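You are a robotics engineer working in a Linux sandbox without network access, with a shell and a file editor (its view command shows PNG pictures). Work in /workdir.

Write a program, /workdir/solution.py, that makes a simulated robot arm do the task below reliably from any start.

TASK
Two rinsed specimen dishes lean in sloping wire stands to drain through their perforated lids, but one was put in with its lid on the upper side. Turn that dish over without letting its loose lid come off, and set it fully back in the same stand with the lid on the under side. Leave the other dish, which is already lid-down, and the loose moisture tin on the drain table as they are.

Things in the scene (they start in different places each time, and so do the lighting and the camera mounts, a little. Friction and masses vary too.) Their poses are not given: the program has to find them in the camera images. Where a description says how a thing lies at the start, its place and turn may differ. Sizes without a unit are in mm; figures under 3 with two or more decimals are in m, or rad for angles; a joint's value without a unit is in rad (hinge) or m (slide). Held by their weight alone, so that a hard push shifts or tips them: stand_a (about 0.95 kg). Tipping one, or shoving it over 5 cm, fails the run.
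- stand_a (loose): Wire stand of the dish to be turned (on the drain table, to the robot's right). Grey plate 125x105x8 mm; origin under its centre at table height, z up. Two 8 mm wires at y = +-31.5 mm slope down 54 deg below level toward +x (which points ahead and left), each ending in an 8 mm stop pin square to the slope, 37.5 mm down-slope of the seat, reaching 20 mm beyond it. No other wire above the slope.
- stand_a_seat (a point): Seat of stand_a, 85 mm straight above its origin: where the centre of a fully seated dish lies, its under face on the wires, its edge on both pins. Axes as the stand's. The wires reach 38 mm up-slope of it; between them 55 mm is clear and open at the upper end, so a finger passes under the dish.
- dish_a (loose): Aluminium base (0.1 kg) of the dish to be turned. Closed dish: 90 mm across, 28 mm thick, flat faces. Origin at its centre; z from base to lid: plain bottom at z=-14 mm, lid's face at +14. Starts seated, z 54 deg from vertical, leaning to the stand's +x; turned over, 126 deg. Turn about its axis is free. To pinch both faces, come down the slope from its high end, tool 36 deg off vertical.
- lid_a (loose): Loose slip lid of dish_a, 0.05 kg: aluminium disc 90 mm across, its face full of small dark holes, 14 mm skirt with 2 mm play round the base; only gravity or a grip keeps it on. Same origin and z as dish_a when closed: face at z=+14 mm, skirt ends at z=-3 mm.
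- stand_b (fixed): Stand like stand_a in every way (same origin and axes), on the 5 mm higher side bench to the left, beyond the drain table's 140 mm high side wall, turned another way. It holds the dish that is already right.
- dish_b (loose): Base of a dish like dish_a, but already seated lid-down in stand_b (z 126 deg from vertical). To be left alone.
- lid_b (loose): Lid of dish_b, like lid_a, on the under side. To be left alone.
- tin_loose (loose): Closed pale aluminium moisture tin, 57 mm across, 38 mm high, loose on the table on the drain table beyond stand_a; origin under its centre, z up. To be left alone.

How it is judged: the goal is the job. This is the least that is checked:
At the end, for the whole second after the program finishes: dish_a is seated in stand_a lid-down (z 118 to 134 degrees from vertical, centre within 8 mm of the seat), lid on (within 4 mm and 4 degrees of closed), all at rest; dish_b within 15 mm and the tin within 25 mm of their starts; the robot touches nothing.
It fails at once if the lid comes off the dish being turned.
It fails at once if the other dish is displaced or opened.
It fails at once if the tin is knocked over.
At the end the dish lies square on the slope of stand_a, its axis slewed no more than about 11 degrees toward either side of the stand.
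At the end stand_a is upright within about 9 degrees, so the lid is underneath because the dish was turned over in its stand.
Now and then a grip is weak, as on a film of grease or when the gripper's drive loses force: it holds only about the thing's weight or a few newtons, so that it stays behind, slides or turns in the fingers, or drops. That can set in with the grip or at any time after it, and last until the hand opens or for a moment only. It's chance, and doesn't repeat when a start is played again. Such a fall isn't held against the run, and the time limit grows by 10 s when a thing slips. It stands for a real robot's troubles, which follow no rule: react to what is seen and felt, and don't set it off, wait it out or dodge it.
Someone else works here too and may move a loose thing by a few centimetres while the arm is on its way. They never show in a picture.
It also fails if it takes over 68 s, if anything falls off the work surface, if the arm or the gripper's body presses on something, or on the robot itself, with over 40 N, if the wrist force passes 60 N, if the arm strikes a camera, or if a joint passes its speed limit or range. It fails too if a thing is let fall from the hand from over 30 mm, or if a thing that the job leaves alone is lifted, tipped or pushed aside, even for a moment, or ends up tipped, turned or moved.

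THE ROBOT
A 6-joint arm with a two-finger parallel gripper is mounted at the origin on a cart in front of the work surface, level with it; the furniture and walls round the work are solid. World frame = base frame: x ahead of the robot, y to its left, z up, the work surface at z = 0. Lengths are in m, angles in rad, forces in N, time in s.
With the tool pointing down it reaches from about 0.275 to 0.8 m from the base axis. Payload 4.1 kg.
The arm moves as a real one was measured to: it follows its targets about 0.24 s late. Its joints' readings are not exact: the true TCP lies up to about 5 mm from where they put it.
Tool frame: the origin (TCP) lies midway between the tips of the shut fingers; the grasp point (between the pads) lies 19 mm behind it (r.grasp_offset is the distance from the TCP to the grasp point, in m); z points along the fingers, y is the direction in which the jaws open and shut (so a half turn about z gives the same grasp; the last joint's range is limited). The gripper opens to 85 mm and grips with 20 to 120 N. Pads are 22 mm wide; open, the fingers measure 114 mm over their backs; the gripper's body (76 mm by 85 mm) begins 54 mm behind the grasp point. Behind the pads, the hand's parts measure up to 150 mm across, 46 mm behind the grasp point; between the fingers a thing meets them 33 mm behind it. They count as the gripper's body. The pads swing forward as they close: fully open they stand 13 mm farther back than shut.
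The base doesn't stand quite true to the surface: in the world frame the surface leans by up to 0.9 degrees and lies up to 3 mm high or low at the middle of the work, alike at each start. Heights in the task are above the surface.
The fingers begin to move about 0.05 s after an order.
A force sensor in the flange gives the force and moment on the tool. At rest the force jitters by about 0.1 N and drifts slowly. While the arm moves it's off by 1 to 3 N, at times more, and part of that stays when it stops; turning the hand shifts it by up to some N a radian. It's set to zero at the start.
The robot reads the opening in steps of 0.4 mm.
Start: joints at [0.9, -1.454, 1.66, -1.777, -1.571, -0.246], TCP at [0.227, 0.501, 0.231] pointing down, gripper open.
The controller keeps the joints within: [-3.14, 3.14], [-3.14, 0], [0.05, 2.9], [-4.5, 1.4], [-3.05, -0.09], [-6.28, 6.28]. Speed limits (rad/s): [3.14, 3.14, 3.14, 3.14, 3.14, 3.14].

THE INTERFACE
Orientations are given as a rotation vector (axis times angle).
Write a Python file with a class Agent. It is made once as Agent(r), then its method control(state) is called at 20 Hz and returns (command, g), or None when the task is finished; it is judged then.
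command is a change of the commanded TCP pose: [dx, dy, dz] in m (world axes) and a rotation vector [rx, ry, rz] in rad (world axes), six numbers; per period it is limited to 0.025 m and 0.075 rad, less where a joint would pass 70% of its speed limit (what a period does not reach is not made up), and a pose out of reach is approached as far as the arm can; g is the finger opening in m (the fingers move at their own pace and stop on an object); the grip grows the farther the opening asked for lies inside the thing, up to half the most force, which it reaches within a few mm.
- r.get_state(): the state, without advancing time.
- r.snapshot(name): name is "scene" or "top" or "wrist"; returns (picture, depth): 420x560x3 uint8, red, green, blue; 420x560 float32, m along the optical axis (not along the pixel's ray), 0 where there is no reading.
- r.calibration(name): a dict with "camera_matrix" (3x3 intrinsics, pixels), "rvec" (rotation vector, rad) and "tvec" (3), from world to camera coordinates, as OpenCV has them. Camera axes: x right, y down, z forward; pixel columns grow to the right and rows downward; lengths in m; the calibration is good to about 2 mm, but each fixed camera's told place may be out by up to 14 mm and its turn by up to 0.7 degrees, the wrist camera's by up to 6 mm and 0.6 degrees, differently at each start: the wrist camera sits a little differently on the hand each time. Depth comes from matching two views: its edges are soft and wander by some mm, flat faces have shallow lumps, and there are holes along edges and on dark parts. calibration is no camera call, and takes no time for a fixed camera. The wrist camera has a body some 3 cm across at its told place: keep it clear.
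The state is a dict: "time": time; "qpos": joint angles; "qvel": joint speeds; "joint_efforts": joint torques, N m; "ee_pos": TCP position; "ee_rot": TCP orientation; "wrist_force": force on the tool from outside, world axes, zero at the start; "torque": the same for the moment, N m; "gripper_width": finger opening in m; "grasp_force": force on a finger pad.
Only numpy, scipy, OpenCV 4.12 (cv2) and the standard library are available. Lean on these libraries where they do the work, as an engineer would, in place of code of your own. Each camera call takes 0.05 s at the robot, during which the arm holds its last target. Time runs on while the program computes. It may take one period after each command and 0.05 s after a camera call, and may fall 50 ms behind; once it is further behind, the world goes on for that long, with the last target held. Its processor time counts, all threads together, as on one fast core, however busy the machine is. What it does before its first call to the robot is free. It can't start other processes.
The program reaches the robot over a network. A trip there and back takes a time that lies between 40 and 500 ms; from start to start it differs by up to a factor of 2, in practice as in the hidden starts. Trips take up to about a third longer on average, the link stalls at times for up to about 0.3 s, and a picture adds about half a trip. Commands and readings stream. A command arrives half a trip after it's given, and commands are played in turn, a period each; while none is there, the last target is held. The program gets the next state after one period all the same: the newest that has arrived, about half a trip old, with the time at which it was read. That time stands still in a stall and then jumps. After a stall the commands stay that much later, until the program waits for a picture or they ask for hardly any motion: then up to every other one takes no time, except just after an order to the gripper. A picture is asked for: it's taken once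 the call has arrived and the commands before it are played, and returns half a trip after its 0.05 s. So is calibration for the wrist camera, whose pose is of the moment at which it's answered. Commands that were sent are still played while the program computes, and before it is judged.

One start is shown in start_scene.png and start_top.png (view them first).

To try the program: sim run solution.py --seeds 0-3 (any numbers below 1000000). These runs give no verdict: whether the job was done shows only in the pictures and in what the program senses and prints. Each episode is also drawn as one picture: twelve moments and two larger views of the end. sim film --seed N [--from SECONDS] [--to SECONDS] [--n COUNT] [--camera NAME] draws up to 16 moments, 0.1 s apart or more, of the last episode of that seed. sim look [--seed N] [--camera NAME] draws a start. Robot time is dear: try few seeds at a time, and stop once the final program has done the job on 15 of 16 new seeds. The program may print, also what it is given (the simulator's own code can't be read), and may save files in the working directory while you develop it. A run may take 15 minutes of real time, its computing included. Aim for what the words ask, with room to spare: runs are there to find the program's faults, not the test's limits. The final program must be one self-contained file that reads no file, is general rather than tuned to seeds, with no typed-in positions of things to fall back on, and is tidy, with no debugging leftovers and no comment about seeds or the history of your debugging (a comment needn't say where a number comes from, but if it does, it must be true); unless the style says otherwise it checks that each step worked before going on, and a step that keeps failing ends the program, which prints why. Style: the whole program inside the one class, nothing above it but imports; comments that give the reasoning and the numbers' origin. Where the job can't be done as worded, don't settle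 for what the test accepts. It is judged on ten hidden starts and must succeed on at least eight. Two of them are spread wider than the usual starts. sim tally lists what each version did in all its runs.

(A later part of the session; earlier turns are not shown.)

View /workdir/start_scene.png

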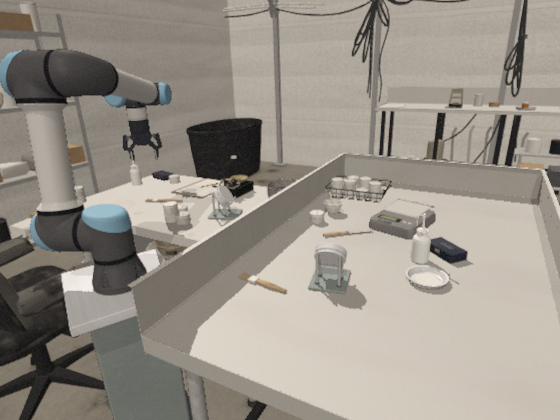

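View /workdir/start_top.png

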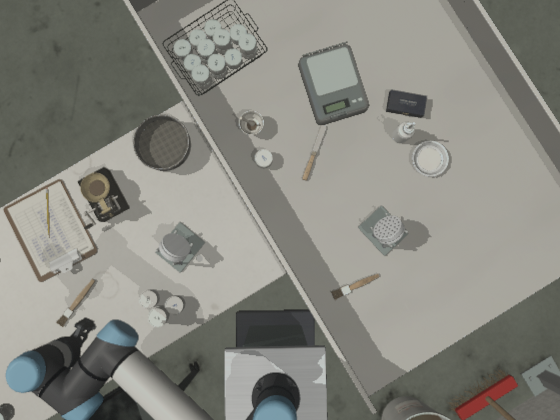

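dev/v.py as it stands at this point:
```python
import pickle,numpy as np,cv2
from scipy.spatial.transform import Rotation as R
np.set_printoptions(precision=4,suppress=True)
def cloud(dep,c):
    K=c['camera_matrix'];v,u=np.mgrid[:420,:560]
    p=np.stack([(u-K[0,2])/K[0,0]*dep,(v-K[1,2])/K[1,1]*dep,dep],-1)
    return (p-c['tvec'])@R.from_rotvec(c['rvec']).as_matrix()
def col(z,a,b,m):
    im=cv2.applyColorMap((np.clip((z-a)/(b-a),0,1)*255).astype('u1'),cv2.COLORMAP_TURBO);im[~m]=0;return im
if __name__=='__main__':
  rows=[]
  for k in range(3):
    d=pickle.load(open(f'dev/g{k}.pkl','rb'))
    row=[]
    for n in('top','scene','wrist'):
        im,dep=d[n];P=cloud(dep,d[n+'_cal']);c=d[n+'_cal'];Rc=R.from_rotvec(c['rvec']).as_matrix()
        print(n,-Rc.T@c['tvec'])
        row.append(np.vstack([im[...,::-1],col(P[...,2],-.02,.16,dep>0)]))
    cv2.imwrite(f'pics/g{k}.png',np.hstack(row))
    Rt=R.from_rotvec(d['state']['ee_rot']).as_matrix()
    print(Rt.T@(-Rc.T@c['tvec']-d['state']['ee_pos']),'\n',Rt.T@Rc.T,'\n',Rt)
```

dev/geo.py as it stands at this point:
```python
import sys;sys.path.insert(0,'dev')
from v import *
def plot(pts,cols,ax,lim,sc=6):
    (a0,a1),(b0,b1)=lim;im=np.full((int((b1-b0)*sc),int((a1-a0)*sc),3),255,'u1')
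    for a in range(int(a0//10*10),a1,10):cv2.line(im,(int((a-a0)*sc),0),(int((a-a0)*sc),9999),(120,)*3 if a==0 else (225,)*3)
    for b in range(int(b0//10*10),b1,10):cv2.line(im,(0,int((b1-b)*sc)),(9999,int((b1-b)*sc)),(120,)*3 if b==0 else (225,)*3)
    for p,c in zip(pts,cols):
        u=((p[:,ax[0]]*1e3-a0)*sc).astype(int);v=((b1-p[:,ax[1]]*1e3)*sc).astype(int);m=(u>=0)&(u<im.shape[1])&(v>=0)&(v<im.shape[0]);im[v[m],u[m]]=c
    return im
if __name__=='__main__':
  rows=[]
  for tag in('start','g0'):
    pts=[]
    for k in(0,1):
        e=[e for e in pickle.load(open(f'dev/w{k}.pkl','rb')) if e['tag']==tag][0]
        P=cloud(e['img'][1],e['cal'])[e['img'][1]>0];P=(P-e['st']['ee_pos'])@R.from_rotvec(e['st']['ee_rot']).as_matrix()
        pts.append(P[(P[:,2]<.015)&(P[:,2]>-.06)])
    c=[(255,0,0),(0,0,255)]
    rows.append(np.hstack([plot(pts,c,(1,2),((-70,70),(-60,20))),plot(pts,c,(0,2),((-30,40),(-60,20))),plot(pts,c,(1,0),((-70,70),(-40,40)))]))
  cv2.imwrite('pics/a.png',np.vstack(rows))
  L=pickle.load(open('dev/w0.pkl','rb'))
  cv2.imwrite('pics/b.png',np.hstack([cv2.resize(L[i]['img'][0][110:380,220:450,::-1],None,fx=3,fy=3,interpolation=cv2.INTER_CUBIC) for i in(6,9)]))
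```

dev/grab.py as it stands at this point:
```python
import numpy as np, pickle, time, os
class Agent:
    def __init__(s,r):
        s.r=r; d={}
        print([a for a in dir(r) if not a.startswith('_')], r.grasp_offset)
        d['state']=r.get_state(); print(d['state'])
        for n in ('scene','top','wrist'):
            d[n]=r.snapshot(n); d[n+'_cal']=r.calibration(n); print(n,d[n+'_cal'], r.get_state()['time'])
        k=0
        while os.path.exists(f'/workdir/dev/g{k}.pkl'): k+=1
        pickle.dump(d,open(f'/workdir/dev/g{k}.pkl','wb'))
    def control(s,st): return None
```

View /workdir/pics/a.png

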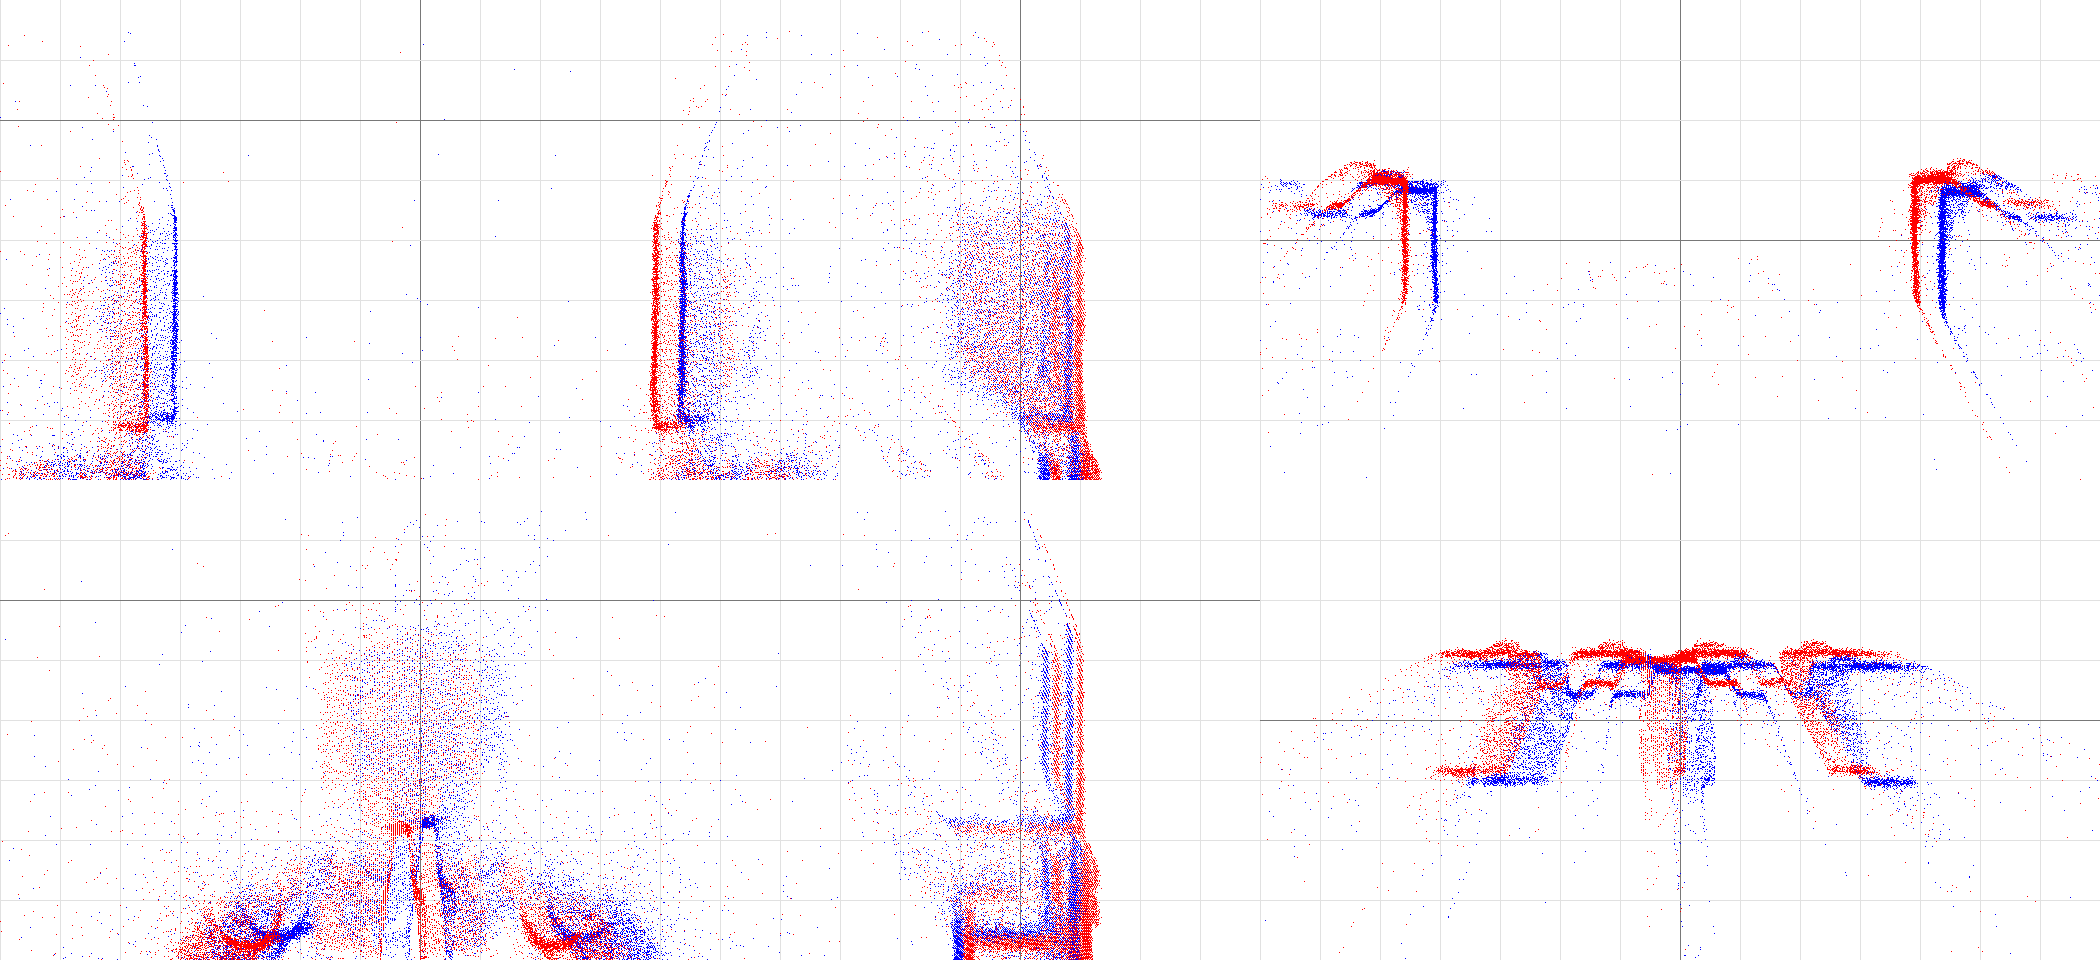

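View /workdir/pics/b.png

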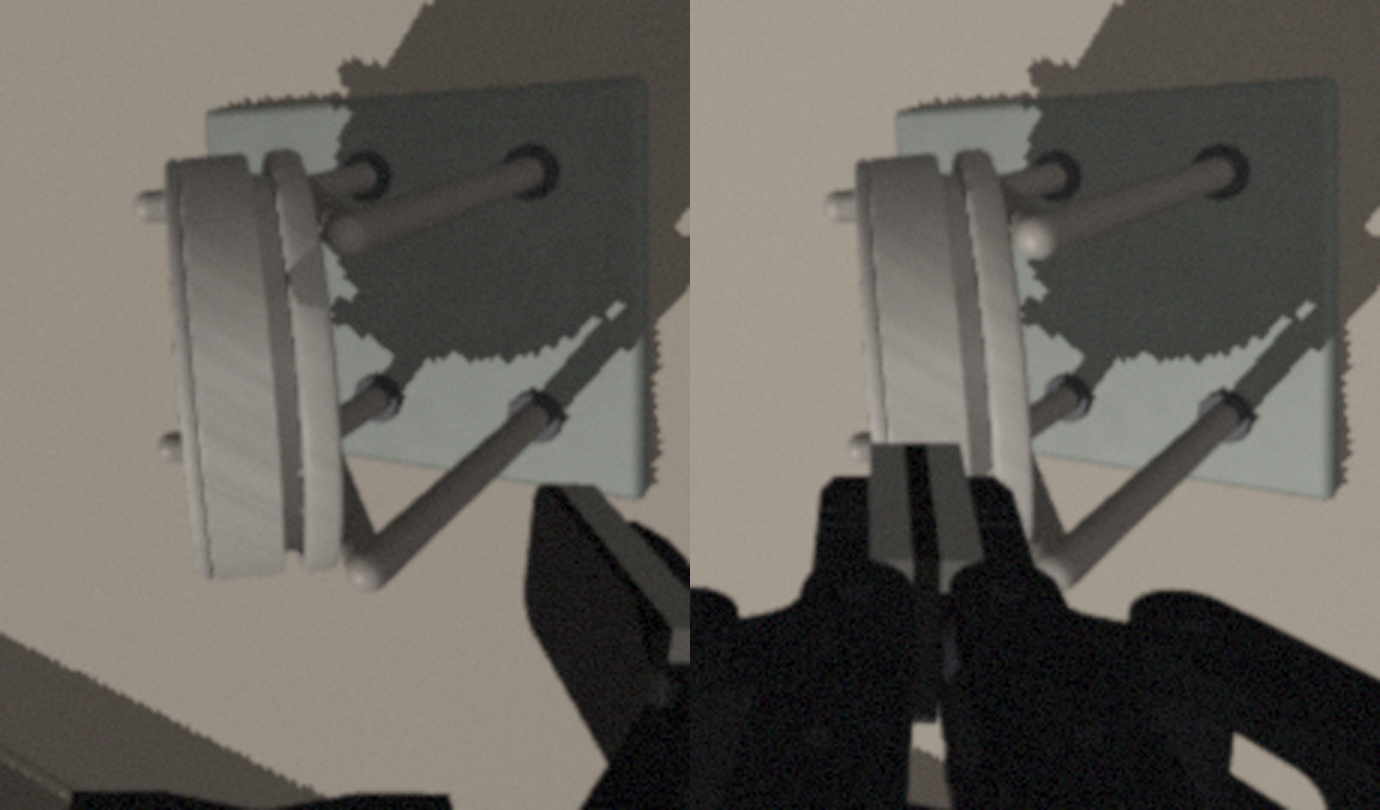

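```bash
cd /workdir; cat > solution.py <<'E'
import cv2
import numpy as np
from scipy.optimize import least_squares
from scipy.spatial.transform import Rotation


class Agent:
    """Turns the lid-up dish over in its stand.

    The hand comes down the slope, pinches bottom and lid together, draws the
    dish out, rolls half a turn about the tool axis and slides it back in.
    Each round starts with a look at how the dish lies, so the same loop does
    the job, checks it, and repairs it after a slip.

    A pose is (position, 3x3 rotation) in the world, in metres. The steps are
    generators that yield one command per period.
    """

    class Failed(Exception):
        """The job can't go on; the message says why."""

    class Retry(Exception):
        """This round went wrong in a way that another round can mend."""

    # Dish and stand, from the task sheet. The stand's frame has its origin
    # under the plate's centre.
    RADIUS, HALF_THICKNESS = 0.045, 0.014
    SLOPE = np.radians(54)
    DOWN_SLOPE = np.array([np.cos(SLOPE), 0, -np.sin(SLOPE)])
    OFF_SLOPE = np.array([np.sin(SLOPE), 0, np.cos(SLOPE)])
    SEAT = np.array([0, 0, 0.085])
    PLATE = np.array([0.0625, 0.0525, 0.008])    # half length, half width, height
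    WIRE_Y, WIRE_RADIUS = 0.0315, 0.004
    WIRE_UP, PIN_DOWN, PIN_REACH = 0.038, 0.0375, 0.020

    # The dish meets the hand 52 mm behind the TCP (19 + 33 mm). With its
    # centre 2 mm behind the TCP 5 mm stay clear, and the pads reach its
    # middle, where its weight has little leverage on them.
    CENTRE_IN_HAND = np.array([0, 0, -0.002])
    OPEN = 0.060     # 16 mm of room at each face
    PINCH = 0.020    # 8 mm inside the dish: full grip, and a lost dish shows in the opening

    # Waypoints of the dish's centre: (up the slope, off the slope) from the seat.
    READY = (0.092, 0.001)    # the lower fingertip is still above the dish's top, 130 mm
    GRASP = (0.0, 0.001)      # errs toward lifting the dish, not pressing on the stand
    DRAWN = (0.035, 0.003)    # a dish that slips here slides back along the wires
    TURN = (0.083, 0.014)     # its swept ball (47 mm radius) clears the wires by 12 mm
    ENTER = (0.035, 0.005)
    PLACE = (0.001, 0.001)

    PERIOD = 0.05
    TIME_LIMIT, SLIP_BONUS = 68.0, 10.0
    ROUND_TIME = 15.0    # a round begun with less time left could not be finished
    MAX_ROUNDS = 4
    BUMP = 8.0           # N; well above the sensor's 1 to 3 N error in motion

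    def __init__(self, r):
        cv2.setNumThreads(1)
        self.r = r
        self.state = r.get_state()
        self.target = self.hand_pose()
        self.opening = self.state["gripper_width"]
        self.side = 1    # which way round the hand is; every half turn changes the sign
        self.deadline = self.TIME_LIMIT
        self.stand = self.intrinsics = self.camera_in_hand = None
        self.steps = self.job()

    def control(self, state):
        self.state = state
        try:
            return next(self.steps, None)
        except self.Failed as why:
            print(f"Stopped at {state['time']:.1f} s: {why}")
            return None

    # ------------------------------------------------------------------ the job

    def job(self):
        self.stand = self.find_stand_from_top()
        self.calibrate_wrist_camera()
        self.opening = self.OPEN
        yield from self.cross_over()
        lid_up, seated = yield from self.inspect()
        if not lid_up:
            raise self.Failed("the dish on the right shows no lid on its upper side")

        for _ in range(self.MAX_ROUNDS):
            if self.state["time"] > self.deadline - self.ROUND_TIME:
                raise self.Failed("no time is left for another try")
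            side_before = self.side
            try:
                yield from self.take_dish()
                yield from self.carry_dish(turn=lid_up)
            except self.Retry as why:
                print(f"At {self.state['time']:.1f} s: {why}; trying again")
                if self.side == side_before:
                    continue    # not turned, so no new look at its face is needed
            lid_up, seated = yield from self.inspect()
            if seated and not lid_up:
                print(f"Done at {self.state['time']:.1f} s: the dish is seated lid-down")
                return
            print(f"At {self.state['time']:.1f} s: the dish is "
                  f"{'lid-up' if lid_up else 'not fully seated'}; trying again")
        raise self.Failed(f"the dish is not seated lid-down after {self.MAX_ROUNDS} tries")

    def cross_over(self):
        """Swing to the stand, high over the 140 mm wall and clear of the base."""
        start = self.target[0]
        goal = self.view_pose()
        via = (start + goal[0]) / 2
        via[:2] *= 0.65 / np.linalg.norm(via[:2])
        via[2] = 0.40
        yield from self.move(goal, speed=0.45, via=via)

    def inspect(self):
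        """Look at the dish's upper face. Returns (lid is up, dish is seated)."""
        yield from self.move(self.view_pose())
        picture, points = yield from self.look()
        self.stand = self.find_stand(points)
        centre, axis = self.find_dish(points)
        origin, turn = self.stand
        # Half the task's tolerances: 8 mm from the seat, 8 degrees off the slope.
        seated = (np.linalg.norm(centre - origin - turn @ self.SEAT) < 0.004
                  and axis @ turn @ self.OFF_SLOPE > np.cos(np.radians(4)))
        return self.face_has_holes(picture, centre, axis), seated

    def take_dish(self):
        """Line up above the dish, slide the fingers round it and pinch it."""
        yield from self.move(self.slope_pose(self.READY))
        # Someone may have moved the stand: go on only once a look confirms the aim.
        for _ in range(4):
            _, points = yield from self.look()
            self.stand = self.find_stand(points)
            centre, _ = self.find_dish(points)
            ready = self.slope_pose(self.READY)
            aim_error = np.linalg.norm(ready[0] - self.target[0])
            yield from self.move(ready)
            if aim_error < 0.008:
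                break
        else:
            raise self.Failed("the stand is somewhere else at every look")

        origin, turn = self.stand
        off_seat = centre - origin - turn @ self.SEAT
        # The lower finger must stay midway between the wires, wherever the dish lies.
        off_seat -= turn[:, 1] * (off_seat @ turn[:, 1])
        position, rotation = self.slope_pose(self.GRASP)
        if not (yield from self.move((position + off_seat, rotation), speed=0.12, guarded=True)):
            yield from self.withdraw()
            raise self.Retry("the fingers met something on the way in")
        _, points = yield from self.look()
        offset = self.dish_in_hand(points)
        if offset is None or np.linalg.norm(offset - self.CENTRE_IN_HAND) > 0.008:
            yield from self.withdraw()
            raise self.Retry("the dish is not between the fingers")

        yield from self.set_fingers(self.PINCH)
        if not self.pinching():
            yield from self.release()
            raise self.Retry("the pinch did not take hold")
        self.pinched_at = offset

    def carry_dish(self, turn):
        """Draw the dish out, turn it over if asked, and seat it again."""
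        free = yield from self.move(self.slope_pose(self.DRAWN), speed=0.10, guarded=True)
        _, points = yield from self.look()
        offset = self.dish_in_hand(points)
        slipped = (offset is None or not self.pinching()
                   or np.linalg.norm(offset - self.pinched_at) > 0.003)
        if slipped or not free:
            # A grip like this would not keep the lid on through the turn.
            if slipped:
                self.deadline = self.TIME_LIMIT + self.SLIP_BONUS
            if offset is not None and self.dish_between_pads():
                yield from self.seat_dish(offset)
            yield from self.release()
            raise self.Retry("the dish slipped in the fingers" if slipped
                             else "the dish caught on the stand")

        if turn:
            yield from self.move(self.slope_pose(self.TURN, offset), speed=0.15)
            yield from self.roll_over()
            # The dish may have shifted in the fingers, and the stand on the table.
            _, points = yield from self.look()
            offset = self.dish_in_hand(points)
            if offset is None or not self.dish_between_pads():
                self.deadline = self.TIME_LIMIT + self.SLIP_BONUS
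                self.opening = self.OPEN
                raise self.Retry("the dish fell from the fingers")
            self.stand = self.find_stand(points)
            yield from self.move(self.slope_pose(self.TURN, offset))
            yield from self.move(self.slope_pose(self.ENTER, offset), speed=0.12, guarded=True)
        yield from self.seat_dish(offset)
        yield from self.release()

    def seat_dish(self, offset):
        """Slide the dish down to the pins; a touch ends the move early."""
        yield from self.move(self.slope_pose(self.PLACE, offset), speed=0.05, guarded=True)
        yield from self.settle()

    def release(self):
        yield from self.set_fingers(self.OPEN)
        if self.state["gripper_width"] < self.OPEN - 0.005:
            raise self.Failed("the fingers do not open")
        yield from self.withdraw()

    def withdraw(self):
        """Back straight up the slope, to the height of the READY pose."""
        position, rotation = self.target
        back = (self.slope_pose(self.READY)[0] - position) @ rotation[:, 2]
        yield from self.move((position + min(back, 0) * rotation[:, 2], rotation), speed=0.15)

    def dish_between_pads(self):
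        return abs(self.state["gripper_width"] - 2 * self.HALF_THICKNESS) < 0.004

    def pinching(self):
        # 20 N is the least that a sound grip has.
        return self.dish_between_pads() and self.state["grasp_force"] > 20

    # -------------------------------------------------------------------- poses

    def hand_pose(self):
        return (np.array(self.state["ee_pos"]),
                Rotation.from_rotvec(self.state["ee_rot"]).as_matrix())

    def tool_rotation(self, pointing):
        """Tool z along `pointing` (stand frame), the camera out to the stand's side."""
        across = np.array([0.0, -self.side, 0.0])
        return self.stand[1] @ np.column_stack([across, np.cross(pointing, across), pointing])

    def slope_pose(self, waypoint, offset=CENTRE_IN_HAND):
        """Hand pose that puts a dish centred at `offset` (tool frame) on the waypoint."""
        origin, turn = self.stand
        up, off = waypoint
        centre = origin + turn @ (self.SEAT - up * self.DOWN_SLOPE + off * self.OFF_SLOPE)
        rotation = self.tool_rotation(self.DOWN_SLOPE)
        return centre - rotation @ offset, rotation

    def view_pose(self):
        """Hand pointing down, 110 mm over the seat: the camera sees face and plate."""
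        origin, turn = self.stand
        return (origin + turn @ (self.SEAT + [0, 0, 0.11]),
                self.tool_rotation(np.array([0.0, 0.0, -1.0])))

    # ------------------------------------------------------------------- motion

    def command(self, position, rotation):
        step = np.r_[position - self.target[0],
                     Rotation.from_matrix(rotation @ self.target[1].T).as_rotvec()]
        self.target = (position, rotation)
        return step, self.opening

    def ramp(self, seconds):
        """Progress from 0 to 1 per period; its peak rate is 1.5 times its mean."""
        count = max(int(np.ceil(seconds / self.PERIOD)), 1)
        u = np.arange(1, count + 1) / count
        return u * u * (3 - 2 * u)

    def move(self, pose, speed=0.25, via=None, guarded=False):
        """Move straight, or on a parabola bent toward `via`, at up to `speed`.

        A guarded move gives way at a touch, and returns False then.
        """
        start, start_rotation = self.target
        goal, goal_rotation = pose
        via = (start + goal) / 2 if via is None else via
        spin = Rotation.from_matrix(goal_rotation @ start_rotation.T).as_rotvec()
        length = np.linalg.norm(via - start) + np.linalg.norm(goal - via)
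        angle = np.linalg.norm(spin)
        # At most 1.2 rad/s, 1 m/s^2 and 6 rad/s^2: inside the controller's limits.
        seconds = max(1.5 * length / speed, 1.5 * angle / 1.2, np.sqrt(6 * length), np.sqrt(angle))
        force_before = np.array(self.state["wrist_force"])
        for u in self.ramp(seconds):
            yield self.command((1 - u) ** 2 * start + 2 * u * (1 - u) * via + u ** 2 * goal,
                               Rotation.from_rotvec(u * spin).as_matrix() @ start_rotation)
            if guarded and np.linalg.norm(self.state["wrist_force"] - force_before) > self.BUMP:
                # The target runs ahead of the arm: fetch it back to where the touch was felt.
                yield from self.move(self.hand_pose())
                return False
        return True

    def roll_over(self):
        """Half a turn about the tool axis, the camera passing over the top.

        A second turn goes the other way, so the last joint never winds up.
        """
        position, rotation = self.target
        # 1.4 rad/s at the peak, under the 0.075 rad allowed per period.
        for u in self.ramp(1.5 * np.pi / 1.4):
            roll = Rotation.from_rotvec([0, 0, -self.side * np.pi * u]).as_matrix()
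            yield self.command(position, rotation @ roll)
        self.side = -self.side

    def pose_error(self):
        position, rotation = self.hand_pose()
        return (np.linalg.norm(position - self.target[0]),
                Rotation.from_matrix(rotation @ self.target[1].T).magnitude())

    def settle(self):
        """Wait until the arm has caught up with its target."""
        for _ in range(3):
            for _ in range(40):
                distance, angle = self.pose_error()
                if distance < 0.0005 and angle < 0.003:
                    return
                yield self.command(*self.target)
            # The controller does not make up what it clipped: order the rest again.
            goal, self.target = self.target, self.hand_pose()
            yield from self.move(goal)
        raise self.Failed("the arm does not reach its target")

    def set_fingers(self, opening):
        """Move the fingers gently, so that the lid isn't jolted, and wait for them."""
        start = self.opening
        for u in self.ramp(0.6):
            self.opening = start + u * (opening - start)
            yield self.command(*self.target)
        # Readings come late, so wait for one that shows the result.
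        for _ in range(30):
            if self.pinching() if opening == self.PINCH else self.state["gripper_width"] > opening - 0.003:
                break
            yield self.command(*self.target)

    # --------------------------------------------------------------- perception

    @staticmethod
    def camera_pose(calibration):
        rotation = Rotation.from_rotvec(np.ravel(calibration["rvec"])).as_matrix().T
        return -rotation @ np.ravel(calibration["tvec"]), rotation

    @staticmethod
    def unproject(depth, intrinsics, camera):
        """One point per pixel, NaN where there is no reading."""
        rows, columns = np.indices(depth.shape)
        rays = np.dstack([columns, rows, np.ones(depth.shape)]) @ np.linalg.inv(intrinsics).T
        return (rays * np.where(depth > 0, depth, np.nan)[..., None]) @ camera[1].T + camera[0]

    def wrist_camera(self):
        position, rotation = self.hand_pose()
        return position + rotation @ self.camera_in_hand[0], rotation @ self.camera_in_hand[1]

    def look(self):
        """Wrist picture and its points in the world, taken with the arm at rest."""
        yield from self.settle()
        picture, depth = self.r.snapshot("wrist")
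        self.state = self.r.get_state()
        points = self.unproject(depth, self.intrinsics, self.wrist_camera())
        return picture, points[depth > 0]

    def in_tool_frame(self, points):
        position, rotation = self.hand_pose()
        return (points - position) @ rotation

    @staticmethod
    def thin(points, count):
        return points[::max(len(points) // count, 1)]

    @staticmethod
    def fit(distances, start, scales):
        """Robust least squares; `scales` narrows the reach of outliers in stages."""
        for scale in scales:
            start = least_squares(distances, start, loss="cauchy", f_scale=scale,
                                  x_scale="jac", ftol=1e-4, max_nfev=20).x
        return start

    @staticmethod
    def box_distance(excess):
        """Signed distance to a box, given how far points stick out along its axes."""
        return np.linalg.norm(np.maximum(excess, 0), axis=1) + np.minimum(excess.max(axis=1), 0)

    def dish_distance(self, points, centre, axis):
        along = (points - centre) @ axis
        radial = np.linalg.norm(points - centre - np.outer(along, axis), axis=1)
        return self.box_distance(np.column_stack([radial - self.RADIUS,
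                                                  np.abs(along) - self.HALF_THICKNESS]))

    def wire_distance(self, local):
        """Distance to wires, pins and the upright posts under the wires' ends."""
        under = self.SEAT - (self.HALF_THICKNESS + self.WIRE_RADIUS) * self.OFF_SLOPE
        top = under - self.WIRE_UP * self.DOWN_SLOPE
        foot = under + self.PIN_DOWN * self.DOWN_SLOPE
        tip = self.SEAT + self.PIN_DOWN * self.DOWN_SLOPE + self.PIN_REACH * self.OFF_SLOPE
        folded = np.column_stack([local[:, 0], np.abs(local[:, 1]) - self.WIRE_Y, local[:, 2]])
        distances = []
        for a, b in ((top, foot), (foot, tip), (top, top * [1, 1, 0]), (foot, foot * [1, 1, 0])):
            share = np.clip((folded - a) @ (b - a) / ((b - a) @ (b - a)), 0, 1)
            distances.append(np.linalg.norm(folded - a - np.outer(share, b - a), axis=1))
        return np.min(distances, axis=0) - self.WIRE_RADIUS

    @staticmethod
    def yawed(yaw):
        return Rotation.from_rotvec([0, 0, yaw]).as_matrix()

    def table_plane(self, points):
        """Coefficients of z = a x + b y + c for the table among the points."""
        low = self.thin(points[np.abs(points[:, 2]) < 0.035], 3000)
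        if len(low) < 300:
            raise self.Failed("the table is not in view")
        design = np.column_stack([low[:, :2], np.ones(len(low))])
        return self.fit(lambda plane: design @ plane - low[:, 2],
                        [0, 0, np.median(low[:, 2])], (0.003, 0.001))

    def find_stand_from_top(self):
        """Rough pose of stand_a: under the rightmost thing shaped like a leaning dish."""
        calibration = self.r.calibration("top")
        for _ in range(3):
            _, depth = self.r.snapshot("top")
            points = self.unproject(depth, calibration["camera_matrix"], self.camera_pose(calibration))
            plane = self.table_plane(points[points[..., 1] < 0])    # the drain table is on the right
            points[..., 2] -= points[..., :2] @ plane[:2] + plane[2]
            # A seated dish spans heights of 40 to 130 mm.
            count, labels, stats, _ = cv2.connectedComponentsWithStats(
                (points[..., 2] > 0.06).astype(np.uint8))
            found = []
            for label in range(1, count):
                if stats[label, cv2.CC_STAT_AREA] < 50:
                    continue
                blob = points[labels == label]
                area = len(blob) * (depth[labels == label].mean() / calibration["camera_matrix"][0, 0]) ** 2
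                # From above a dish covers about 55 cm^2.
                if not (0.0035 < area < 0.009 and 0.11 < np.percentile(blob[:, 2], 97) < 0.15):
                    continue

                def distances(p, blob=blob):
                    return self.dish_distance(blob, self.SEAT + [p[0], p[1], 0],
                                              self.yawed(p[2]) @ self.OFF_SLOPE)

                # Its face falls toward the stand's +x.
                rise = np.cov(blob.T)[2]
                guess = [*blob[:, :2].mean(axis=0), np.arctan2(-rise[1], -rise[0])]
                pose = self.fit(distances, guess, (0.004,))
                if np.median(np.abs(distances(pose))) < 0.005:
                    found.append(pose)
            if found:
                x, y, yaw = min(found, key=lambda pose: pose[1])
                return np.array([x, y, 0.0]), self.yawed(yaw)
        raise self.Failed("the top camera shows no leaning dish")

    def calibrate_wrist_camera(self):
        """Correct the camera's told place (up to 6 mm out) by the open pads in its view."""
        calibration = self.r.calibration("wrist")
        self.intrinsics = calibration["camera_matrix"]
        position, rotation = self.camera_pose(calibration)
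        position, rotation = self.in_tool_frame(position), self.hand_pose()[1].T @ rotation
        # A pad is 22 mm wide and 37.5 mm long, its middle at the grasp point,
        # which lies 13 mm farther back when open. It looks 6 mm thick.
        half = np.array([0.011, 0.003, 0.01875])
        middle = np.array([0, self.state["gripper_width"] / 2 + half[1], -self.r.grasp_offset - 0.013])

        def distances(shift):
            folded = near + shift
            folded[:, 1] = np.abs(folded[:, 1])
            return self.box_distance(np.abs(folded - middle) - half)

        for _ in range(3):
            _, depth = self.r.snapshot("wrist")
            near = self.unproject(depth, self.intrinsics, (position, rotation))[depth > 0]
            near = near[distances(np.zeros(3)) < 0.008]
            if len(near) < 500:
                continue
            near = self.thin(near, 3000)
            # Several starts, since a pad is no thicker than the error can be.
            starts = [self.fit(distances, [0, y, 0], (0.002, 0.0005)) for y in (-0.004, 0, 0.004)]
            shift = max(starts, key=lambda s: np.sum(np.abs(distances(s)) < 0.0005))
            if np.linalg.norm(shift) < 0.012:
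                self.camera_in_hand = (position + shift, rotation)
                return
        raise self.Failed("the wrist camera does not show the pads where they should be")

    def find_stand(self, points):
        """Pose of the stand from its plate and wires, near where it was last seen."""
        origin, turn = self.stand
        reach, cell = 0.17, 0.002    # leaves the plate 9 cm to have moved
        points = points[np.linalg.norm(points[:, :2] - origin[:2], axis=1) < reach]
        plane = self.table_plane(points)
        up = np.r_[-plane[:2], 1] / np.linalg.norm(np.r_[plane[:2], 1])
        across = np.cross(up, turn[:, 0])
        across /= np.linalg.norm(across)
        turn = np.column_stack([np.cross(across, up), across, up])
        origin = np.r_[origin[:2], origin[:2] @ plane[:2] + plane[2]]
        local = (points - origin) @ turn

        # Search a plan view for the rectangle with most plate and least table in it.
        on_plate = np.abs(local[:, 2] - self.PLATE[2]) < 0.003
        on_table = np.abs(local[:, 2]) < 0.003
        size = 2 * round(reach / cell) + 3
        plan = np.zeros((size, size), np.float32)
        cells = np.round(local[:, :2] / cell).astype(int) + size // 2
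        plan[tuple(cells[on_table].T)] = -1
        plan[tuple(cells[on_plate].T)] = 1
        grid = np.moveaxis(np.mgrid[-42:43, -42:43], 0, -1) * cell
        candidates = []
        for yaw in np.radians(np.arange(-30, 31, 3)):
            mask = np.all(np.abs(grid @ self.yawed(yaw)[:2, :2]) < self.PLATE[:2], axis=-1)
            score = cv2.filter2D(plan, -1, mask.astype(np.float32), borderType=cv2.BORDER_CONSTANT)
            best = np.unravel_index(score.argmax(), score.shape)
            candidates.append((score[best], *((np.array(best) - size // 2) * cell), yaw))
        cells_matched, *pose = max(candidates)
        if cells_matched * cell ** 2 < 0.15 * 4 * self.PLATE[0] * self.PLATE[1]:
            raise self.Failed("the stand's plate is not in view")

        def in_stand(p, some):
            return (some - [p[0], p[1], 0]) @ self.yawed(p[2])

        def outline_distance(p, some):
            return self.box_distance(np.abs(in_stand(p, some)[:, :2]) - self.PLATE[:2])

        # Refine: plate points belong inside the outline, table points outside
        # it, and the points near the wires on them.
        by_edge = np.abs(outline_distance(pose, local)) < 0.006
        low = local[:, 2] < self.PLATE[2] + 0.003
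        edge = self.thin(local[by_edge & low], 2000)
        inward = np.where(edge[:, 2] > self.PLATE[2] / 2, 1, -1)
        placed = in_stand(pose, local[~low])
        on_wire = ((self.wire_distance(placed) < 0.004)
                   & (self.dish_distance(placed, self.SEAT, self.OFF_SLOPE) > 0.004))
        wires = self.thin(local[~low][on_wire], 300)
        pose = self.fit(lambda p: np.r_[np.maximum(inward * outline_distance(p, edge), 0),
                                        self.wire_distance(in_stand(p, wires))], pose, (0.001,))
        return origin + turn @ [pose[0], pose[1], 0], turn @ self.yawed(pose[2])

    def find_dish(self, points):
        """Centre and upward axis of the dish, which has to lie in the stand."""
        origin, turn = self.stand
        local = (points[self.in_tool_frame(points)[:, 2] > 0.010] - origin) @ turn    # beyond the fingers
        local = local[(np.linalg.norm(local - self.SEAT, axis=1) < 0.08) & (local[:, 2] > 0.025)]
        local = self.thin(local[self.wire_distance(local) > 0.004], 1500)

        def axis_of(p):
            axis = self.OFF_SLOPE + p[3] * self.DOWN_SLOPE + [0, p[4], 0]
            return axis / np.linalg.norm(axis)

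        def distances(p):
            return self.dish_distance(local, p[:3], axis_of(p))

        if len(local) > 500:
            pose = self.fit(distances, np.r_[self.SEAT, 0, 0], (0.004, 0.001))
            if (np.mean(np.abs(distances(pose)) < 0.003) > 0.6
                    and axis_of(pose) @ self.OFF_SLOPE > np.cos(np.radians(25))):
                return origin + turn @ pose[:3], turn @ axis_of(pose)
        raise self.Failed("the dish no longer leans in its stand, and lying flat it is "
                          "wider than the hand opens")

    def dish_in_hand(self, points):
        """The dish's centre in the tool frame, from its rim between the pads, or None."""
        local = self.in_tool_frame(points)
        # The palm begins 52 mm behind the TCP; the pads are at least 10 mm from the middle.
        rim = local[(np.abs(local[:, 1]) < 0.008) & (local[:, 2] > -0.050) & (local[:, 2] < 0.060)
                    & (np.abs(local[:, 0]) < 0.075)]
        if len(rim) < 500:
            return None
        rim = self.thin(rim, 1500)[:, [0, 2]]

        def distances(centre):
            return np.linalg.norm(rim - centre, axis=1) - self.RADIUS

        # The camera sees the near side, so the centre lies beyond the points.
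        sight = np.median(rim, axis=0) - self.camera_in_hand[0][[0, 2]]
        guess = np.median(rim, axis=0) + self.RADIUS * sight / np.linalg.norm(sight)
        centre = self.fit(distances, guess, (0.003, 0.0005))
        if np.mean(np.abs(distances(centre)) < 0.002) < 0.4:
            return None
        return np.array([centre[0], 0, centre[1]])

    def face_has_holes(self, picture, centre, axis):
        """Whether the upper face is the lid: it has dozens of dark spots, the bottom none."""
        across = np.cross(axis, [0, 0, 1])
        across /= np.linalg.norm(across)
        angles = np.linspace(0, 2 * np.pi, 24)[:, None]
        ring = (centre + self.HALF_THICKNESS * axis + 0.8 * self.RADIUS
                * (np.cos(angles) * across + np.sin(angles) * np.cross(axis, across)))
        position, rotation = self.wrist_camera()
        pixels = (ring - position) @ rotation @ self.intrinsics.T
        face = np.zeros(picture.shape[:2], np.uint8)
        cv2.fillConvexPoly(face, np.round(pixels[:, :2] / pixels[:, 2:]).astype(np.int32), 1)
        grey = cv2.cvtColor(picture, cv2.COLOR_RGB2GRAY)
        # Closing fills the holes but keeps shadows, which are broader.
        filled = cv2.morphologyEx(grey, cv2.MORPH_CLOSE, np.ones((9, 9), np.uint8))
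        _, _, stats, _ = cv2.connectedComponentsWithStats(face * (grey < 0.6 * filled))
        return np.sum(stats[1:, cv2.CC_STAT_AREA] >= 3) >= 10
E
cat > dev/off.py <<'E'
import sys,time;sys.path[:0]=['dev','.']
from v import *
from geo import plot
from solution import Agent
class Fake:
    grasp_offset=.0187
    def __init__(s,L): s.L=L; s.cur=L[1]
    def get_state(s): return s.cur['st']
    def snapshot(s,n): return (s.L[0] if n=='top' else s.cur)['img']
    def calibration(s,n): return (s.L[0] if n=='top' else s.cur)['cal']
def desc(st): return np.r_[st[0]*1e3,np.degrees(np.arctan2(st[1][1,0],st[1][0,0]))].round(1),np.degrees(st[1][:2,2]).round(2)
rows=[]
for k in (0,1):
    L=pickle.load(open(f'dev/w{k}.pkl','rb'));r=Fake(L);a=Agent(r)
    t=time.process_time();a.stand=a.find_stand_from_top();print('top',desc(a.stand),time.process_time()-t)
    t=time.process_time();a.calibrate_wrist_camera();print(a.camera_in_hand[0]-[.0687,-.0056,-.1422],time.process_time()-t)
    pts=[]
    for e in L[2:8]:
        a.state=e['st'];t=time.process_time();im,dep=e['img'];P=a.unproject(dep,a.intrinsics,a.wrist_camera())[dep>0]
        a.stand=a.find_stand(P);t1=time.process_time();c,ax=a.find_dish(P);o,T=a.stand
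        off=(c-o)@T-a.SEAT
        print(e['tag'],*desc(a.stand),'dish',(c*1e3).round(1),'s,y,n',(np.array([off@a.DOWN_SLOPE,off[1],off@a.OFF_SLOPE])*1e3).round(1),np.degrees([ax@T@a.DOWN_SLOPE,ax@T[:,1]]).round(1),a.face_has_holes(im,c,ax),round(t1-t,2),round(time.process_time()-t1,2))
        pts.append((P-o)@T)
    pts=[p[(abs(p[:,1])<.07)&(abs(p[:,0])<.08)] for p in(pts[2],pts[4])];c=[(255,0,0),(0,0,255)]
    rows.append(np.hstack([plot(pts,c,(0,2),((-80,80),(-10,140)),4),plot([p[p[:,2]>.004] for p in pts],c,(0,1),((-80,80),(-75,75)),4),plot(pts,c,(1,2),((-80,80),(-10,140)),4)]))
cv2.imwrite('pics/a.png',np.vstack(rows))
E
OMP_NUM_THREADS=1 python dev/off.py
```

View /workdir/pics/a.png

```text
top (array([ 525.1, -267.8,    0. ,   34.7]), array([0., 0.])) 0.13211971
[ 0.0028 -0.0013  0.0046] 0.2587872470000001
down [ 513.4 -268.7   -7.4   38.4] [ 1.08 -0.05] dish [ 515.  -269.    76.3] s,y,n [ 1.  -0.2 -0.8] [-0.1 -0.6] True 0.22 0.07
front [ 511.7 -269.6   -7.4   38.1] [ 1.14 -0.22] dish [ 514.  -269.5   76.5] s,y,n [ 1.3 -0.1 -0. ] [-0.1 -0.1] True 0.22 0.06
down2 [ 513.5 -268.8   -7.6   37.8] [ 1.06 -0.06] dish [ 515.  -268.9   76.2] s,y,n [ 0.9 -0.  -0.7] [-0.2  0. ] True 0.23 0.06
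pre [ 516.3 -268.2   -6.5   37.7] [0.83 0.23] dish [ 517.3 -267.9   77.1] s,y,n [ 1.1  0.1 -1. ] [-1.2 -0.1] False 0.25 0.07
pre2 [ 516.1 -267.8   -6.6   37.9] [0.84 0.23] dish [ 517.7 -267.2   77.3] s,y,n [ 1.1  0.1 -0.3] [-1.6 -0.4] False 0.23 0.07
g55 [ 516.2 -267.8   -6.6   37.7] [0.84 0.22] dish [ 517.4 -267.4   77.2] s,y,n [ 1.1  0.1 -0.6] [-1.  -0.2] False 0.23 0.07
top (array([ 592.9, -220.5,    0. ,   59.6]), array([0., 0.])) 0.08052690999999967
[0.001  0.0033 0.005 ] 0.17511367
down [ 602.5 -234.4   -9.1   54.9] [ 0.88 -0.4 ] dish [ 604.  -235.    75.2] s,y,n [ 0.6 -0.2 -0.3] [-0.2 -0.1] True 0.22 0.06
front [ 600.7 -235.5   -9.4   55.1] [ 1.14 -0.55] dish [ 602.9 -236.    75. ] s,y,n [ 0.8 -0.3  0.2] [-0.  -0.1] True 0.24 0.06
down2 [ 602.3 -234.6   -9.1   54.9] [ 0.89 -0.4 ] dish [ 603.7 -235.1   75.3] s,y,n [ 0.5 -0.  -0.2] [-0.2 -0. ] True 0.25 0.06
pre [ 604.5 -233.3   -7.5   54.9] [ 0.3  -0.09] dish [ 605.4 -233.2   77.1] s,y,n [ 0.6 -0.2  0. ] [-1.4 -0.5] False 0.19 0.06
pre2 [ 604.4 -233.4   -7.6   54.9] [ 0.31 -0.08] dish [ 605.  -233.2   77. ] s,y,n [0.6 0.1 0.1] [-1.2 -0.3] False 0.23 0.08
g55 [ 604.5 -233.5   -7.5   54.9] [ 0.31 -0.09] dish [ 605.  -233.2   77. ] s,y,n [0.6 0.2 0. ] [-1.4  0.1] False 0.23 0.07
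```

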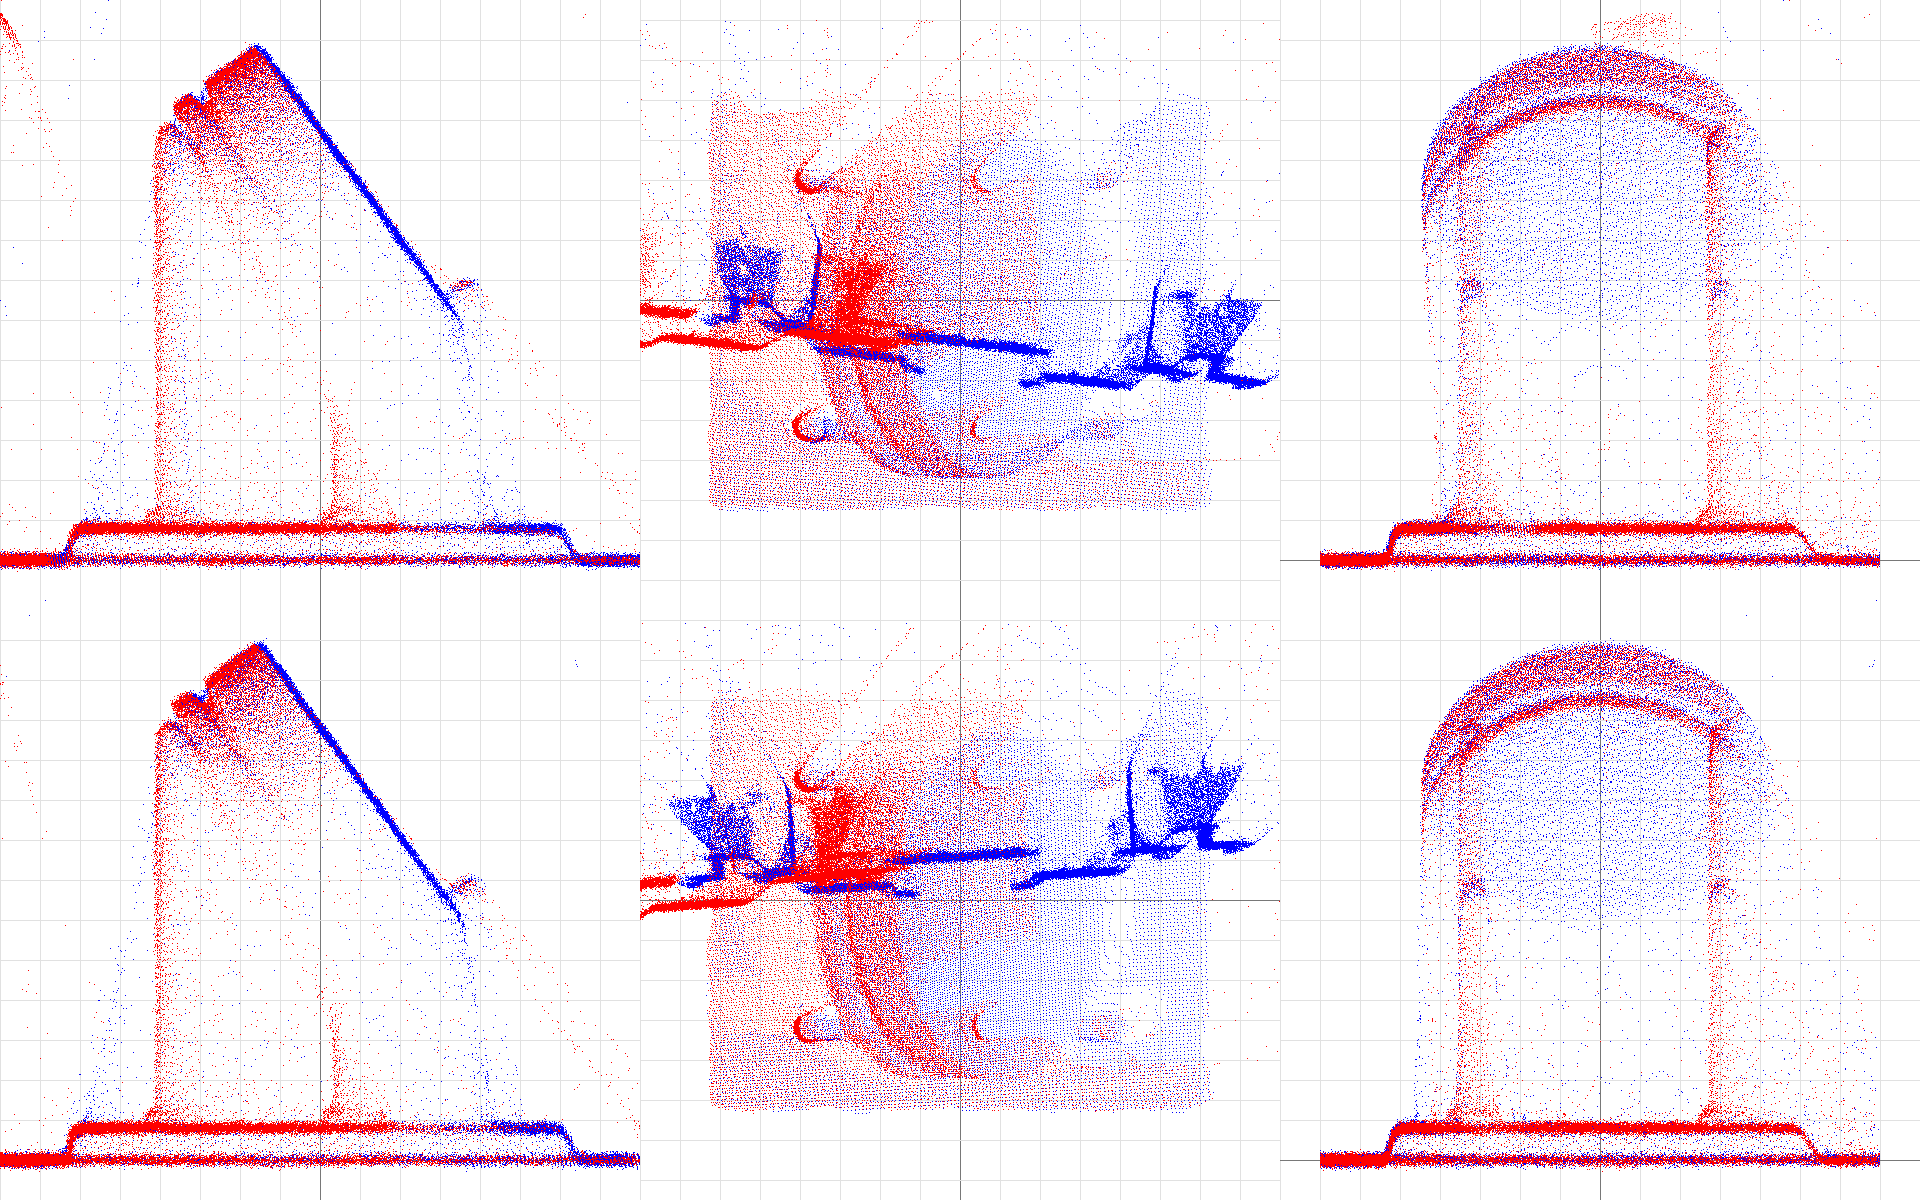

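```bash
cd /workdir; python - <<'E'
s=open('solution.py').read()
a=s.index("        # A pad is 22 mm wide and 37.5");b=s.index("    def find_stand(self")
s=s[:a]+'''        # Three faces of each pad show sharply: the gripping face, the flank (a
        # pad is 22 mm wide) and the rear end (the tip is twice the grasp offset
        # ahead of it, and 13 mm behind the TCP when open).
        face, flank = self.state["gripper_width"] / 2, 0.011
        rear = -0.013 - 2 * self.r.grasp_offset
        for _ in range(3):
            _, depth = self.r.snapshot("wrist")
            x, y, z = self.unproject(depth, self.intrinsics, (position, rotation))[depth > 0].T
            midway = (z > rear + 0.010) & (z < rear + 0.024)
            on_face = midway & (np.abs(x) < 0.004) & (np.abs(np.abs(y) - face) < 0.010)
            left, right = y[on_face & (y < 0)], y[on_face & (y > 0)]
            if min(len(left), len(right)) < 20:
                continue
            dy = (np.median(left) + np.median(right)) / 2
            in_pad = np.abs(np.abs(y - dy) - face - 0.003) < 0.0015
            on_flank = in_pad & midway & (np.abs(x - flank) < 0.010)
            if on_flank.sum() < 20:
                continue
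            dx = np.median(x[on_flank]) - flank
            on_rear = in_pad & (np.abs(x - dx - 0.006) < 0.003) & (np.abs(z - rear) < 0.008)
            if on_rear.sum() < 20:
                continue
            dz = np.median(z[on_rear]) - rear
            self.camera_in_hand = (position - [dx, dy, dz], rotation)
            return
        raise self.Failed("the wrist camera does not show the pads where they should be")

'''+s[b:]
open('solution.py','w').write(s)
E
OMP_NUM_THREADS=1 python dev/off.py
cat > dev/he.py <<'E'
import sys;sys.path[:0]=['dev','.']
from v import *
from solution import Agent
src=open('solution.py').read().replace("            self.camera_in_hand = (position - [","            print(len(left),len(right),on_flank.sum(),on_rear.sum(),np.median(right)-np.median(left),np.percentile(z[on_rear],[10,25,50,75,90]),np.percentile(x[on_flank],[10,50,90]))\n            self.camera_in_hand = (position - [")
exec(src)
for k in range(3):
    d=pickle.load(open(f'dev/g{k}.pkl','rb'))
    class F:
        grasp_offset=.0187
        get_state=lambda s:d['state'];snapshot=lambda s,n:d[n];calibration=lambda s,n:d[n+'_cal']
    a=Agent(F());a.calibrate_wrist_camera();print(a.camera_in_hand[0]-[.0687,-.0056,-.1422],a.find_stand_from_top()[0])
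E
python dev/he.py
```

```text
top (array([ 525.1, -267.8,    0. ,   34.7]), array([0., 0.])) 0.11915069000000011
[ 0.0029 -0.0013 -0.0004] 0.04759514999999981
down [ 513.4 -268.8   -2.3   38.4] [ 1.07 -0.06] dish [ 515.1 -269.    81.4] s,y,n [ 1.1 -0.2 -0.8] [-0.1 -0.6] True 0.27 0.08
front [ 513.  -268.9   -2.5   38.1] [ 1.18 -0.22] dish [ 515.3 -268.8   81.3] s,y,n [ 1.3 -0.  -0.1] [-0.1 -0.1] True 0.28 0.07
down2 [ 513.5 -268.8   -2.5   37.8] [ 1.04 -0.07] dish [ 515.2 -269.    81.3] s,y,n [ 1.  -0.1 -0.6] [-0.3  0. ] True 0.29 0.06
pre [ 513.8 -269.7   -2.4   37.8] [0.83 0.23] dish [ 514.8 -269.6   81.1] s,y,n [ 1.1  0.  -1.1] [-1.4 -0.4] False 0.19 0.07
pre2 [ 513.6 -269.3   -2.5   38. ] [0.84 0.21] dish [ 515.  -269.    81.3] s,y,n [ 1.1 -0.  -0.6] [-1.2  0.4] False 0.19 0.06
g55 [ 513.7 -269.4   -2.5   37.7] [0.86 0.24] dish [ 515.  -268.9   81.3] s,y,n [ 1.   0.1 -0.5] [-1.2 -0.3] False 0.19 0.05
top (array([ 592.9, -220.5,    0. ,   59.6]), array([0., 0.])) 0.08147784000000025
[0.0011 0.0034 0.0006] 0.03933250099999963
down [ 602.5 -234.5   -4.8   54.9] [ 0.86 -0.41] dish [ 604.  -235.1   79.5] s,y,n [ 0.6 -0.1 -0.3] [-0.2 -0.1] True 0.19 0.05
front [ 601.4 -234.6   -5.2   55.1] [ 1.13 -0.56] dish [ 603.6 -235.    79.2] s,y,n [ 0.8 -0.3  0.2] [-0.  -0.1] True 0.2 0.05
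down2 [ 602.2 -234.8   -4.8   54.9] [ 0.88 -0.4 ] dish [ 603.7 -235.2   79.6] s,y,n [ 0.5 -0.  -0.2] [-0.2 -0. ] True 0.2 0.05
pre [ 603.3 -235.6   -4.    54.9] [ 0.32 -0.09] dish [ 604.2 -235.3   80.7] s,y,n [ 0.6 -0.1  0.3] [-1.7 -0.8] False 0.2 0.05
pre2 [ 603.1 -235.7   -4.1   54.9] [ 0.29 -0.12] dish [ 603.7 -235.6   80.4] s,y,n [ 0.6  0.1 -0.1] [-1.  -0.3] False 0.18 0.06
g55 [ 603.1 -235.7   -4.1   54.9] [ 0.31 -0.11] dish [ 603.6 -235.6   80.4] s,y,n [ 0.6  0.1 -0.1] [-0.8 -0.2] False 0.19 0.06
216 332 322 159 0.08535820065002034 [-0.0535 -0.053  -0.0522 -0.0516 -0.0512] [0.0085 0.0091 0.0097]
[ 0.0019 -0.0027  0.0019] [ 0.5293 -0.2263  0.    ]
202 321 358 106 0.0848406749162526 [-0.051  -0.0505 -0.0501 -0.0496 -0.0491] [0.0078 0.0083 0.0087]
[ 0.0027 -0.0013 -0.0003] [ 0.5267 -0.2656  0.    ]
252 310 342 121 0.08518024751822018 [-0.0523 -0.0516 -0.0512 -0.0507 -0.0504] [0.0095 0.0099 0.0104]
[0.0011 0.0033 0.0008] [ 0.5949 -0.221   0.    ]
```

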